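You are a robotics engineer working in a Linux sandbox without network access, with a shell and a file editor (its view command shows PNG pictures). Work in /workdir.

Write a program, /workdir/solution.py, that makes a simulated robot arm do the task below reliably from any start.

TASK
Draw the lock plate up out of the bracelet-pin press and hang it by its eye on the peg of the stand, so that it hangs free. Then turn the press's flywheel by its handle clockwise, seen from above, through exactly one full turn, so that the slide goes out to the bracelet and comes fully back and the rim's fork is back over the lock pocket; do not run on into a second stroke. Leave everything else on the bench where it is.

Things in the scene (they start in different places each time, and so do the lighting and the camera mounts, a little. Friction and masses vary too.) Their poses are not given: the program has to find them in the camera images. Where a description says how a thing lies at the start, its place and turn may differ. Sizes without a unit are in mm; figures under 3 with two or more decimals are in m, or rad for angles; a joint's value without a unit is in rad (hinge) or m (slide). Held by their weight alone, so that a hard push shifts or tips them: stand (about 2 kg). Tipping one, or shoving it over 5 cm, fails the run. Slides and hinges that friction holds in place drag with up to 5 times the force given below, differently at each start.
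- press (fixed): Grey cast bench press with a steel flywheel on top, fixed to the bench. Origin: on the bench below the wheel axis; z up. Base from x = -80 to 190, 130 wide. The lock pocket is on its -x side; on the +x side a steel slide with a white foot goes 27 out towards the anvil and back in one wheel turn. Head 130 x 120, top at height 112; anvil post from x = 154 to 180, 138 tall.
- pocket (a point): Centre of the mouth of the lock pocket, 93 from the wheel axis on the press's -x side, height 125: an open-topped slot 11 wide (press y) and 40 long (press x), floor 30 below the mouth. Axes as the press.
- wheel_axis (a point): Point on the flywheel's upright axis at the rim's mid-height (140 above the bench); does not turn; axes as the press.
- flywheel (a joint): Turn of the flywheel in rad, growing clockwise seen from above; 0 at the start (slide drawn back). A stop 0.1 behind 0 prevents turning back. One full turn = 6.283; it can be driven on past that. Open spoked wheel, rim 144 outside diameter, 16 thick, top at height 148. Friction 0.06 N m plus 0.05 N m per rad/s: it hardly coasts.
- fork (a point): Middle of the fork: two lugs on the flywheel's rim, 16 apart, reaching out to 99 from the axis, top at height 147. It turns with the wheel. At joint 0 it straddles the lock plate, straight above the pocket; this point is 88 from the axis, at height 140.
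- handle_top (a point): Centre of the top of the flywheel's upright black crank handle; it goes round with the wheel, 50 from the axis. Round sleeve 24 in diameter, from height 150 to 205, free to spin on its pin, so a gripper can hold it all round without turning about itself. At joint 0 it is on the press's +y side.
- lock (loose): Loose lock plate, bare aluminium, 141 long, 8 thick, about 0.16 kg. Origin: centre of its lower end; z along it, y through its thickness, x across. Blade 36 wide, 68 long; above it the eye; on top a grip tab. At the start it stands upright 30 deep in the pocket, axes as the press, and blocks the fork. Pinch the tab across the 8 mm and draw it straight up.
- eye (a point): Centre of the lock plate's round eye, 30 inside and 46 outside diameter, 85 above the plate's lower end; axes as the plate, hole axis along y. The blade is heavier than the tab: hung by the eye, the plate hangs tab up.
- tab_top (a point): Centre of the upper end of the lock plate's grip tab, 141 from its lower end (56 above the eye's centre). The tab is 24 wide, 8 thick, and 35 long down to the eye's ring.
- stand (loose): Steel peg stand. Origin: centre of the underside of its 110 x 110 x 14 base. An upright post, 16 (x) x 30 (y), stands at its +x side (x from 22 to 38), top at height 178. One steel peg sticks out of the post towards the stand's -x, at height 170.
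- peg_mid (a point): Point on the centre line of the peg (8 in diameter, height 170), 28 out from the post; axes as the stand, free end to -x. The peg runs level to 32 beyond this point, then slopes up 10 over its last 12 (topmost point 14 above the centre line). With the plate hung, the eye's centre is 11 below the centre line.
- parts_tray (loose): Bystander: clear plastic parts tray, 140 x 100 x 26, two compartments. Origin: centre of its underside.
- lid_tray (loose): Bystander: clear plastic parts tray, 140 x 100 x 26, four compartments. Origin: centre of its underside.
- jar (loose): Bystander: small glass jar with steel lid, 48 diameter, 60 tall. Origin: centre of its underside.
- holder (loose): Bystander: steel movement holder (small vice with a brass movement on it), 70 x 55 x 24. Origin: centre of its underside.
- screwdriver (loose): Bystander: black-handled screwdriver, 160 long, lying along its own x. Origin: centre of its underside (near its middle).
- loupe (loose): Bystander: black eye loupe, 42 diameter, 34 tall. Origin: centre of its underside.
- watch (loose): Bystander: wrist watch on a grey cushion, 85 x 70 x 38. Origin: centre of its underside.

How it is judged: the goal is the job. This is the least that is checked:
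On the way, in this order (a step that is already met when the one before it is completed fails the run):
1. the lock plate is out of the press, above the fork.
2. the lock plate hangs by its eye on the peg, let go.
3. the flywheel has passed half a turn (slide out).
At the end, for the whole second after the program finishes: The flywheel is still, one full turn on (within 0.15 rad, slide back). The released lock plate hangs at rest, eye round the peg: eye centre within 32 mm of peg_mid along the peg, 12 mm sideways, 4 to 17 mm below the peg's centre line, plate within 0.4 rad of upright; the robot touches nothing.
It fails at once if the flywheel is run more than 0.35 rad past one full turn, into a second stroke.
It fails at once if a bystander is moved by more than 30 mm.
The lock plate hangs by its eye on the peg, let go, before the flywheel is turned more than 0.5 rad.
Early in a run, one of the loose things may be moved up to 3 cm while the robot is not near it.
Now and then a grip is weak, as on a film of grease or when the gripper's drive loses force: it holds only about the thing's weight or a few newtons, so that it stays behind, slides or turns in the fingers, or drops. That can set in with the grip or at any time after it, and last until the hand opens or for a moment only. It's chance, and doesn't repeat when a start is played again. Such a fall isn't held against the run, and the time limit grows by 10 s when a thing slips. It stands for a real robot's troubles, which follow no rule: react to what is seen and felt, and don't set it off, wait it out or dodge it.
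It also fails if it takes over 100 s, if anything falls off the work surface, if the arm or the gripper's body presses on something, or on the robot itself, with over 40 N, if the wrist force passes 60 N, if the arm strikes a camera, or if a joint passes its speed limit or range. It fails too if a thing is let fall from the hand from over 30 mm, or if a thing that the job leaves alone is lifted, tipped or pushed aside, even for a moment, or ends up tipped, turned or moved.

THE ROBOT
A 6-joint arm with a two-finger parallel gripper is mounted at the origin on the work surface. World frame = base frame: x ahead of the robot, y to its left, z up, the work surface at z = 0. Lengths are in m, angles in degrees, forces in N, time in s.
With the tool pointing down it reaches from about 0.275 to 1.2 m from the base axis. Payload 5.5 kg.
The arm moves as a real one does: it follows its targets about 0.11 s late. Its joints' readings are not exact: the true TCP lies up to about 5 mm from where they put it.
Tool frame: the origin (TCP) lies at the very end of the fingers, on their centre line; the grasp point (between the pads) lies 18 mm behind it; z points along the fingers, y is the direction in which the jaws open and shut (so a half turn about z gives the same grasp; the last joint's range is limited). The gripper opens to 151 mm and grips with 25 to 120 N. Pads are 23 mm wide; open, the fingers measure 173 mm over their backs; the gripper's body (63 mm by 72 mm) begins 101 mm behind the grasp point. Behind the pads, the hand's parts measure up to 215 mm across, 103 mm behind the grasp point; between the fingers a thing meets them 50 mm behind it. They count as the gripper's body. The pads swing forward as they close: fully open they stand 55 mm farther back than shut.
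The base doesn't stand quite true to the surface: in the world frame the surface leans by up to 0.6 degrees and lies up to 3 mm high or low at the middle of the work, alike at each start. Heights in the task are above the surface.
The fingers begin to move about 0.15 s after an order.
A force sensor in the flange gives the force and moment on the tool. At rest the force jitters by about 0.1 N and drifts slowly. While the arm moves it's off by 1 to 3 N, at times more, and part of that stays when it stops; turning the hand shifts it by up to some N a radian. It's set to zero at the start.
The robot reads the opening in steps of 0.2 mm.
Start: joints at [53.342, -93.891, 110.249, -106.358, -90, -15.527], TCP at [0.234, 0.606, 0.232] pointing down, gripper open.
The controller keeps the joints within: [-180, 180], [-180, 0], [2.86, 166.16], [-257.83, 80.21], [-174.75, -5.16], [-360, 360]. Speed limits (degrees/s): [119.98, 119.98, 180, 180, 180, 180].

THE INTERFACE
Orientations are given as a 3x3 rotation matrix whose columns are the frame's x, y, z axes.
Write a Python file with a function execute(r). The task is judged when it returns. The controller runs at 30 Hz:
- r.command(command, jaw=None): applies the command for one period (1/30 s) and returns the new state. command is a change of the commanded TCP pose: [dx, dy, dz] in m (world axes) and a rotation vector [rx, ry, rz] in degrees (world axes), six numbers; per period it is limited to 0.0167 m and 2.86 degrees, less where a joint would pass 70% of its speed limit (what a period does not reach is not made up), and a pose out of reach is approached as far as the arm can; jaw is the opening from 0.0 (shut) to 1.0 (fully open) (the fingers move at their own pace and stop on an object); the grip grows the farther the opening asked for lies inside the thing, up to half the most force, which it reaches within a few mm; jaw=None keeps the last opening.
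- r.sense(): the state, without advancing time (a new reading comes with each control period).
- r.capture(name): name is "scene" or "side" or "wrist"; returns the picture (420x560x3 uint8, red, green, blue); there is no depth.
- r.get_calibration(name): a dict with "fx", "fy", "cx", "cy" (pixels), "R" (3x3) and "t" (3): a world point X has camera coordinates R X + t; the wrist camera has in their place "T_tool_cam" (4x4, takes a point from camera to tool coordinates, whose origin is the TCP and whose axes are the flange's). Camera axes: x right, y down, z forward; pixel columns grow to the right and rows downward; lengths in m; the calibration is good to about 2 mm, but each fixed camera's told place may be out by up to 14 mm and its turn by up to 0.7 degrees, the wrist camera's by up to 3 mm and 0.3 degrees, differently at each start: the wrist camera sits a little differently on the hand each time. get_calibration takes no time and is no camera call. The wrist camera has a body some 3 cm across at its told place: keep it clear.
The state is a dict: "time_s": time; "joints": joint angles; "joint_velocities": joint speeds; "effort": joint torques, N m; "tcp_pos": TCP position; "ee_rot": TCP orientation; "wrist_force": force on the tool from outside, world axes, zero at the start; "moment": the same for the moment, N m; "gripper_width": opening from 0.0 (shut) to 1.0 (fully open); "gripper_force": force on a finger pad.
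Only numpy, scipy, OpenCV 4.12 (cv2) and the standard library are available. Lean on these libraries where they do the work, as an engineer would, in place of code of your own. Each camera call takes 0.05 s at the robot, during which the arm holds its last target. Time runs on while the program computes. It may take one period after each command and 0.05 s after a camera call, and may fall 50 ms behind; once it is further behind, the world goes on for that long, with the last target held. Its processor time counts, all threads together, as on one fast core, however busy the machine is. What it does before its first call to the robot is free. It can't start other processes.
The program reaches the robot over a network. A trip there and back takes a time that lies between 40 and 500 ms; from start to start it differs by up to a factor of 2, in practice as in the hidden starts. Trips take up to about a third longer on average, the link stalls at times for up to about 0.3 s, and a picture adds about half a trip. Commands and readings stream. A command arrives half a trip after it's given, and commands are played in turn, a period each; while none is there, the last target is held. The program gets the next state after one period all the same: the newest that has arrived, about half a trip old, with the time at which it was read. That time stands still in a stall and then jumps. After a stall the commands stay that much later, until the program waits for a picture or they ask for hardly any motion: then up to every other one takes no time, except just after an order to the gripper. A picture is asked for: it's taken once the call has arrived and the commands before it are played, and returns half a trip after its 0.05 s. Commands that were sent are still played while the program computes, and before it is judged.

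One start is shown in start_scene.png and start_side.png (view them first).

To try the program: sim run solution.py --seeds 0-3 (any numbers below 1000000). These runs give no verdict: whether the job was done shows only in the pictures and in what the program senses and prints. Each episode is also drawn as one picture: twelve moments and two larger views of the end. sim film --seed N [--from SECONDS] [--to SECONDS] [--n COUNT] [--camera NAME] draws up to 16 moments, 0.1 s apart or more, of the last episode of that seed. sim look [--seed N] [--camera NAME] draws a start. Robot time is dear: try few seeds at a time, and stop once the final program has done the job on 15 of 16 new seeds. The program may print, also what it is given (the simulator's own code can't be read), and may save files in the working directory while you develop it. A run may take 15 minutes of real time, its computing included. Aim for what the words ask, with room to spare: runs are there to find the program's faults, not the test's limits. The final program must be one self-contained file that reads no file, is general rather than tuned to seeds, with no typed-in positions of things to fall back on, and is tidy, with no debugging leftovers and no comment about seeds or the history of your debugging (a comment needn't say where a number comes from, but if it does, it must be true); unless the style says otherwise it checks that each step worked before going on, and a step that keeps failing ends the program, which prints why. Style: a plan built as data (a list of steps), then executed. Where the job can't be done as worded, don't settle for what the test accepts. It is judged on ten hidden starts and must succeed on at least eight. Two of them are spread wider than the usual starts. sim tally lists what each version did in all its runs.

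View /workdir/start_scene.png

View /workdir/start_side.png

```bash
cd /workdir; ls -la; sim --help; sim run --help; sim look --help; sim film --help; nproc; python3 -V
```

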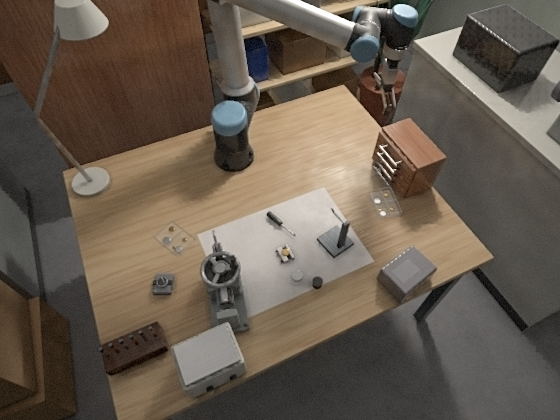

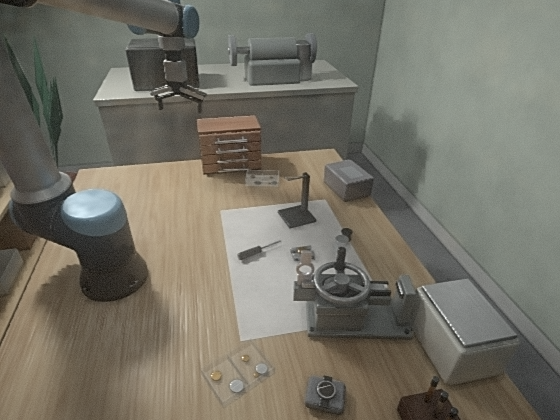

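```text
total 700
drwxr-xr-x  3 agent agent   4096 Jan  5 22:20 .
drwxr-xr-x 23 root  root    4096 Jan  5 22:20 ..
drwxr-xr-x  2 agent agent   4096 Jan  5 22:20 pics
-rw-r--r--  1 agent agent 351358 Jan  1  1970 start_scene.png
-rw-r--r--  1 agent agent 348680 Jan  1  1970 start_side.png
usage: sim [-h] {run,look,film,tally} ...

positional arguments:
  {run,look,film,tally}

options:
  -h, --help            show this help message and exit
usage: sim run [-h] [--seeds SEEDS] [--film] program

positional arguments:
  program

options:
  -h, --help     show this help message and exit
  --seeds SEEDS
  --film
usage: sim look [-h] [--seed SEED] [--camera CAMERA]

options:
  -h, --help       show this help message and exit
  --seed SEED
  --camera CAMERA
usage: sim film [-h] [--seed SEED] [--from START] [--to STOP] [--n N]
                [--camera CAMERA]

options:
  -h, --help       show this help message and exit
  --seed SEED
  --from START
  --to STOP
  --n N
  --camera CAMERA
4
Python 3.13.15
```

```bash
cd /workdir; for s in 0 1 2 3 4 5 6 7; do sim look --seed $s; done; sim look --seed 0 --camera wrist; ls -la pics; sim tally; python3 -c "import cv2,scipy,matplotlib"
```

```text
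picture: /workdir/pics/look_1.png
picture: /workdir/pics/look_2.png
picture: /workdir/pics/look_3.png
picture: /workdir/pics/look_4.png
picture: /workdir/pics/look_5.png
picture: /workdir/pics/look_6.png
picture: /workdir/pics/look_7.png
picture: /workdir/pics/look_8.png
picture: /workdir/pics/look_9.png
total 3020
drwxr-xr-x 2 agent agent   4096 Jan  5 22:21 .
drwxr-xr-x 3 agent agent   4096 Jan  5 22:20 ..
-rw-r--r-- 1 agent agent 345144 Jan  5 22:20 look_1.png
-rw-r--r-- 1 agent agent 342006 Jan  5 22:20 look_2.png
-rw-r--r-- 1 agent agent 348015 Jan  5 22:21 look_3.png
-rw-r--r-- 1 agent agent 349719 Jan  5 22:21 look_4.png
-rw-r--r-- 1 agent agent 347454 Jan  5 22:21 look_5.png
-rw-r--r-- 1 agent agent 345107 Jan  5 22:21 look_6.png
-rw-r--r-- 1 agent agent 348347 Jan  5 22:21 look_7.png
-rw-r--r-- 1 agent agent 343615 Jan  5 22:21 look_8.png
-rw-r--r-- 1 agent agent 298084 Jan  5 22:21 look_9.png
no runs yet
Traceback (most recent call last):
  File "<string>", line 1, in <module>
    import cv2,scipy,matplotlib
ModuleNotFoundError: No module named 'matplotlib'
```

```bash
cd /workdir; python3 -c "
import cv2,numpy as np
I=[cv2.imread(f'pics/look_{i}.png') for i in range(1,10)]
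print(I[0].shape)
cv2.imwrite('m.png',np.vstack([np.hstack(I[i:i+3]) for i in (0,3,6)]))"
```

View /workdir/m.png

```text
(420, 560, 3)
```

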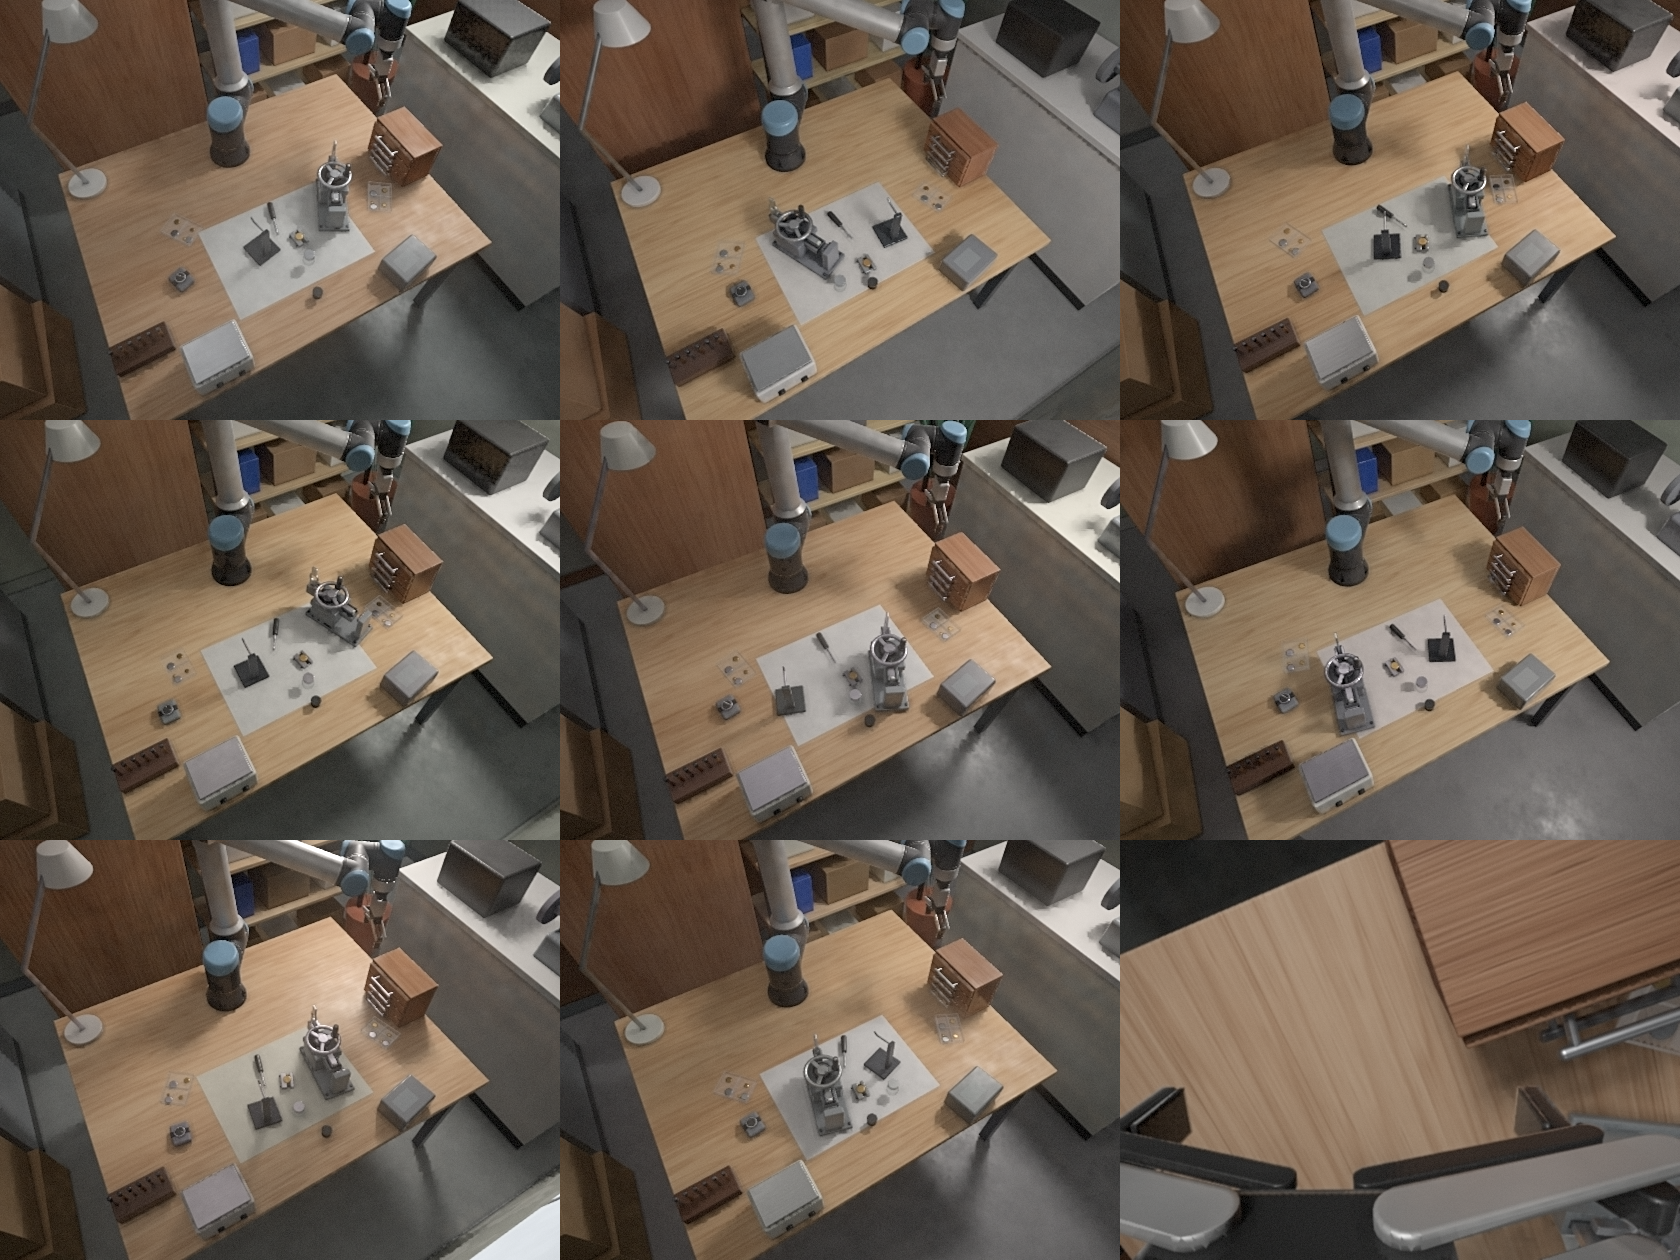

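```bash
cd /workdir; mkdir -p data; cat > p0.py <<'E'
import numpy as np, os
def execute(r):
    np.set_printoptions(precision=4,suppress=True)
    for n in ("scene","side","wrist"): print(n,r.get_calibration(n))
    print(r.sense()); print(os.getcwd())
    for i in range(3):
        r.capture("wrist"); print(r.sense()["time_s"])
E
sim run p0.py --seeds 0
```

```text
seed 0: ran (2.33 s)
  peaks (forces smoothed over 0.04 s; joint_speed as a share of its limit): {'wrist_N': 0.03, 'joint_speed': 0.0}
  printed:
    scene {'fx': 401.2385948066926, 'fy': 401.2385948066926, 'cx': 282.1634006310446, 'cy': 215.74340516585616, 'R': array([[ 0.4757,  0.8795,  0.0121],
           [ 0.7386, -0.3919, -0.5485],
           [-0.4777,  0.2699, -0.8361]]), 't': array([-0.2533, -0.2797,  1.915 ])}
    side {'fx': 379.29637538798386, 'fy': 379.29637538798386, 'cx': 278.76564907289855, 'cy': 214.52452760441807, 'R': array([[ 0.9744, -0.2247, -0.0001],
           [-0.1302, -0.5644, -0.8152],
           [ 0.1832,  0.7943, -0.5792]]), 't': array([-0.509 ,  0.1874,  1.1348])}
    wrist {'fx': 399.61360137680805, 'fy': 399.61360137680805, 'cx': 279.6097204202309, 'cy': 206.36004968258868, 'T_tool_cam': array([[-0.0008, -0.9504, -0.311 ,  0.0838],
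           [ 1.    , -0.0007, -0.0003,  0.0235],
           [ 0.0001, -0.311 ,  0.9504, -0.2237],
           [ 0.    ,  0.    ,  0.    ,  1.    ]])}
    {'time_s': 0.0, 'joints': array([  53.3422,  -93.8907,  110.2489, -106.3581,  -90.0001,  -15.5277]), 'joint_velocities': array([ 0.0908, -0.0509, -0.1776, -0.0714, -0.1533, -0.0002]), 'effort': array([  0.0658, -40.8676, -47.0734,  -4.5084,  -0.0019,   0.0061]), 'tcp_pos': array([0.2343, 0.6063, 0.232 ]), 'ee_rot': array([[ 0.3605,  0.9328,  0.    ],
           [ 0.9328, -0.3605, -0.    ],
           [-0.    ,  0.    , -1.    ]]), 'wrist_force': array([0., 0., 0.]), 'moment': array([-0.0001, -0.0009,  0.0005]), 'gripper_force': 0.0, 'gripper_width': 0.9994827586206897}
    /workdir
    0.2333
    0.6
    0.9167
1 run
```

```bash
cd /workdir; python3 -c "
import numpy as np
R=np.array([[ 0.4757,  0.8795,  0.0121],[ 0.7386, -0.3919, -0.5485],[-0.4777,  0.2699, -0.8361]]);t=np.array([-0.2533, -0.2797,  1.915 ])
c=-R.T@t;print(c)
def b(u,v,z):
    d=R.T@[(u-282.2)/401.2,(v-215.7)/401.2,1];return (c+d*(z-c[2])/d[2]).round(3)
print('wheel',b(334,175,.148),'tab',b(334,142,.236),'stand',b(261,249,.014))
for p in [(199,233),(325,180),(374,251),(238,316),(60,175),(338,75),(491,243),(135,418),(400,180),(385,270),(215,345)]:print(p,b(*p,0))
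for p in [(234,226),(348,180),(329,230),(224,247),(220,268),(262,230)]:print(b(*p,.148))
R=np.array([[ 0.9744, -0.2247, -0.0001],[-0.1302, -0.5644, -0.8152],[ 0.1832,  0.7943, -0.5792]]);print(-R.T@[-0.509 ,  0.1874,  1.1348])
"
```

```text
[ 1.24187673 -0.40369558  1.45078098]
wheel [0.42  0.304 0.148] tab [0.328 0.35  0.236] stand [ 0.523 -0.093  0.014]
(199, 233) [ 0.326 -0.285  0.   ]
(325, 180) [0.333 0.332 0.   ]
(374, 251) [0.742 0.315 0.   ]
(238, 316) [ 0.728 -0.292  0.   ]
(60, 175) [-0.262 -0.731  0.   ]
(338, 75) [-0.273  0.793  0.   ]
(491, 243) [0.941 0.769 0.   ]
(135, 418) [ 0.878 -0.729  0.   ]
(400, 180) [0.494 0.638 0.   ]
(385, 270) [0.833 0.303 0.   ]
(215, 345) [ 0.785 -0.409  0.   ]
[ 0.453 -0.168  0.148]
[0.47  0.341 0.148]
[0.638 0.143 0.148]
[ 0.518 -0.238  0.148]
[ 0.59  -0.286  0.148]
[ 0.519 -0.082  0.148]
[ 0.31247372 -0.90997538  0.80999374]
```

```bash
cd /workdir; cat > p1.py <<'E'
import numpy as np, pickle
from scipy.spatial.transform import Rotation as Ro
def down(a,tilt=0):
    a=np.radians(a);c,s=np.cos(a),np.sin(a)
    return np.array([[c,s,0],[s,-c,0],[0,0,-1.]])@Ro.from_euler('y',tilt,degrees=True).as_matrix()
def execute(r):
    s=r.sense();P=[s['tcp_pos'].copy(),s['ee_rot'].copy()];D=[]
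    def mv(p,R,jaw=None):
        d=np.array(p)-P[0];w=Ro.from_matrix(R@P[1].T).as_rotvec(degrees=True)
        n=int(30*max(np.linalg.norm(d)/.2,np.linalg.norm(w)/40,.6))
        u=np.diff(.5-.5*np.cos(np.linspace(0,np.pi,n+1)))
        for k in u:r.command(np.r_[d*k,w*k],jaw)
        for k in range(20):r.command(np.zeros(6))
        P[:]=np.array(p),R
    def cap(n):
        im=r.capture(n);s=r.sense();D.append((n,im,s,r.get_calibration(n)));print(n,s['time_s'],s['tcp_pos']-P[0],s['wrist_force'])
    cap('scene');cap('side')
    mv([.234,.606,.4],P[1])
    mv([.5,.22,.5],down(0));cap('wrist')
    mv([.5,-.2,.5],down(0),.3);cap('wrist')
    mv([.5,-.12,.27],down(90));cap('wrist')
    mv([.42,-.093,.21],down(90),.06);cap('wrist');cap('side');cap('scene')
    mv([.46,-.093,.25],down(0),1);cap('wrist')
    mv([.40,.31,.33],down(-27));cap('wrist')
    mv([.33,.35,.27],down(-27),.3);cap('wrist');cap('side');cap('scene')
    mv([.37,.35,.27],down(63),1);cap('wrist')
    mv([.37,.39,.27],down(63,-30),1);cap('wrist')
    pickle.dump(D,open('data/p1.pkl','wb'))
E
sim run p1.py --seeds 0; python3 -c "
import pickle,cv2,numpy as np
D=pickle.load(open('data/p1.pkl','rb'))
I=[d[1][...,::-1] for d in D if d[0]=='wrist']
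cv2.imwrite('m.png',np.vstack([np.hstack(I[i:i+3]) for i in (0,3,6)]))"
```

View /workdir/m.png

```text
seed 0: ran (29.31 s)
  peaks (forces smoothed over 0.04 s; joint_speed as a share of its limit): {'wrist_N': 2.9, 'joint_speed': 0.42}
  printed:
    scene 0.2333 [4.05733375e-06 4.78893226e-06 7.68855197e-06] [-0.04147634 -0.01177182 -0.06584433]
    side 0.6 [-4.13143896e-06  8.93406696e-06 -5.67249852e-07] [-0.02754118 -0.13255681  0.06190209]
    wrist 5.475 [2.30775460e-06 5.25274628e-06 4.07840844e-06] [ 6.79511048 -6.85808731 -0.28400883]
    wrist 8.5667 [7.78841378e-07 5.94738956e-06 2.81115232e-06] [ 7.21175434 -6.69525455  0.05183693]
    wrist 11.825 [-1.57438300e-06  4.87483331e-06  2.23380129e-06] [-3.49536146 -0.0195478   0.18098465]
    wrist 13.4667 [6.03982242e-07 6.55231459e-07 4.60882216e-06] [-2.89357786  0.35702077  0.10530207]
    side 13.7917 [-2.00061956e-06  3.36631808e-06  1.16116720e-06] [-3.07851272  0.20064196  0.15358173]
    scene 14.1083 [-1.51092153e-06  8.21587094e-06  1.12894608e-06] [-2.97885249  0.2825161   0.30672703]
    wrist 17.3833 [-2.38078507e-06  4.70888734e-06 -1.31411828e-06] [ 6.93388723 -6.95143559 -0.30269345]
    wrist 20.475 [2.60733449e-06 6.28091292e-06 4.65981690e-06] [  6.95896284 -11.3932694   -0.04380657]
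    wrist 22.0917 [-8.33903966e-07  7.49662221e-06  4.36599588e-06] [  7.12025417 -10.92780393  -0.12419624]
    side 22.6 [-1.53660002e-06  4.07532882e-06 -6.07042190e-07] [  7.10007853 -10.86898186  -0.21574613]
    scene 22.9167 [ 1.13690063e-06  4.18493685e-06 -1.08165392e-06] [  7.15268613 -10.9859795   -0.19599235]
    wrist 26.15 [4.35389782e-06 2.75499014e-06 4.00766263e-06] [ 0.50539164 -0.16627201  0.21170423]
    wrist 27.9083 [ 1.05840530e-06  4.00036914e-06 -2.65347754e-06] [ 0.10772547 -1.70146271 -4.21625241]
seed 0 drawn, picture: /workdir/pics/film_2_0.png
1 run
```

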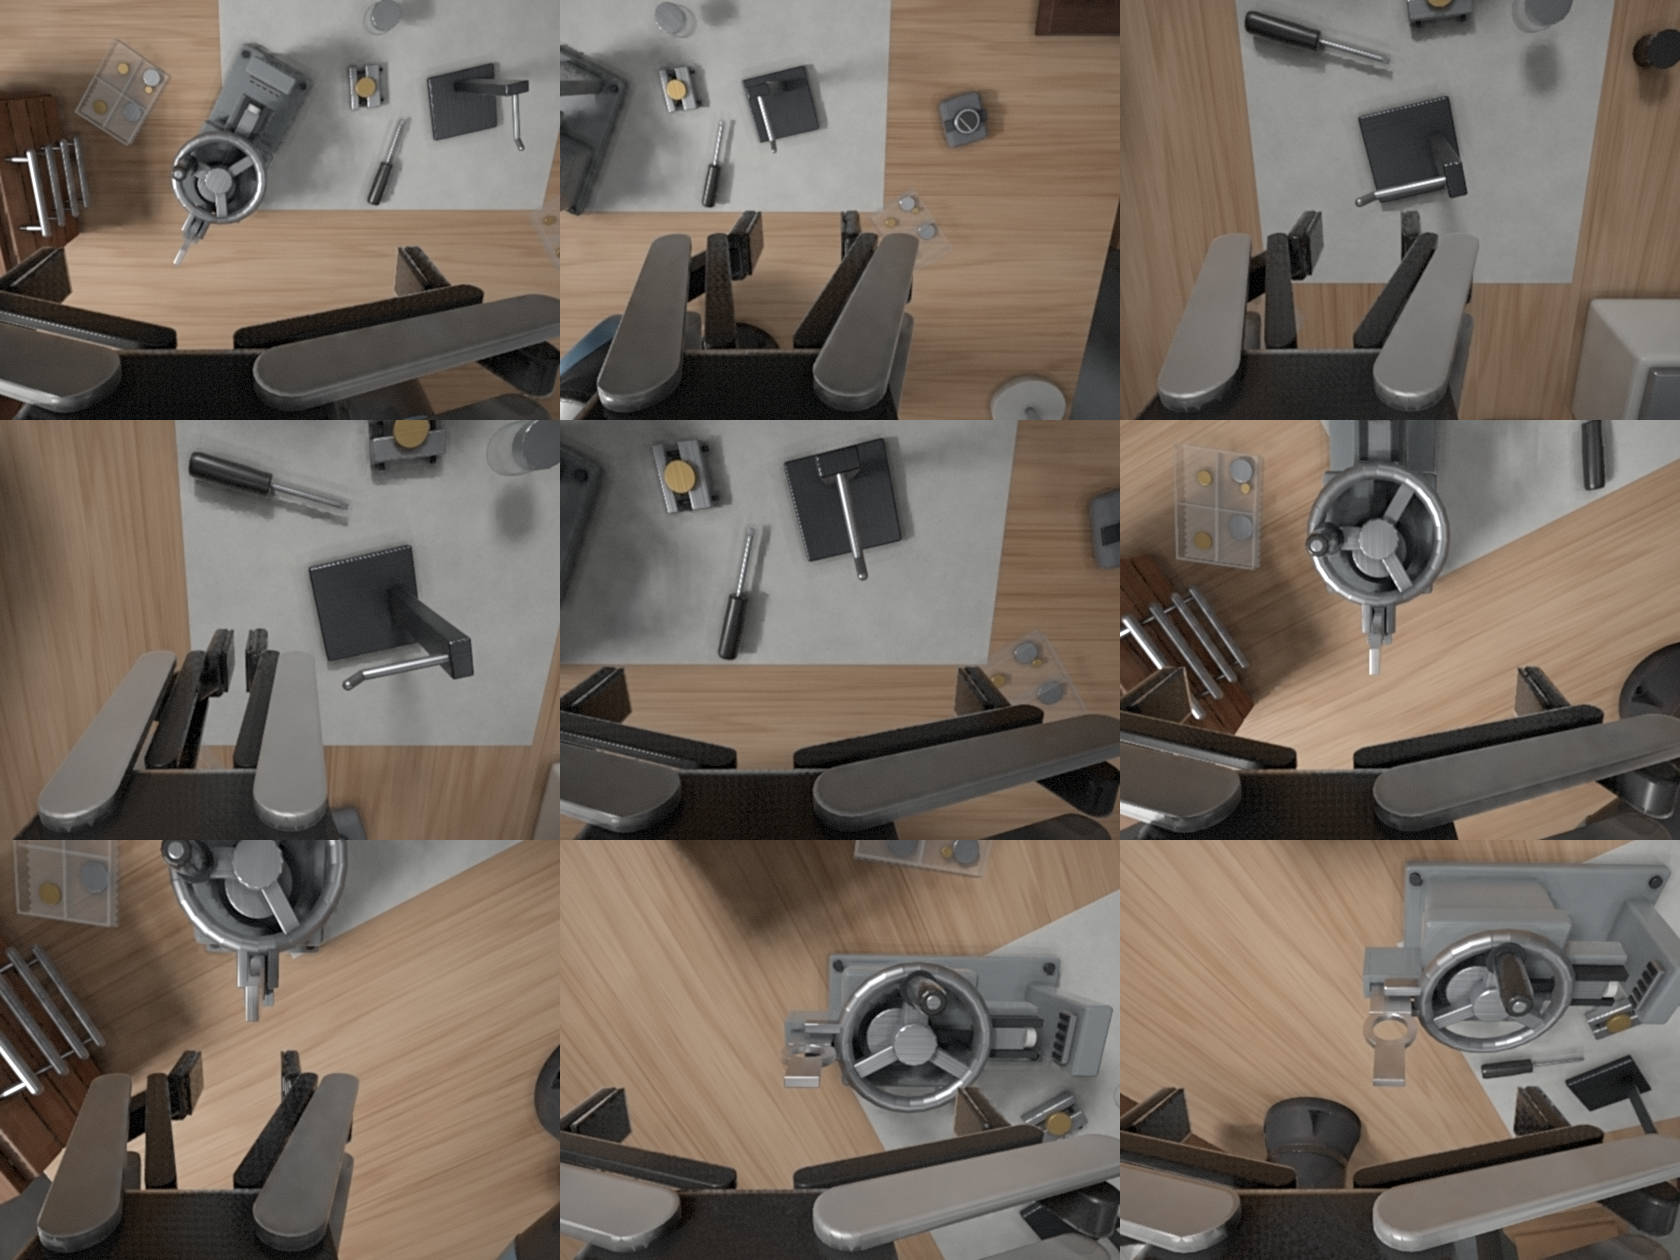

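```bash
cd /workdir; python3 -c "
import pickle,cv2,numpy as np
D=pickle.load(open('data/p1.pkl','rb'))
def z(i,x,y,w=300,h=240):return cv2.resize(D[i][1][y:y+h,x:x+w,::-1],(900,720),interpolation=cv2.INTER_CUBIC)
cv2.imwrite('m.png',np.vstack([np.hstack([z(9,110,20),z(13,215,80,340,272)]),np.hstack([z(14,235,10,320,256),z(11,130,60,200,160)])]))"
```

View /workdir/m.png

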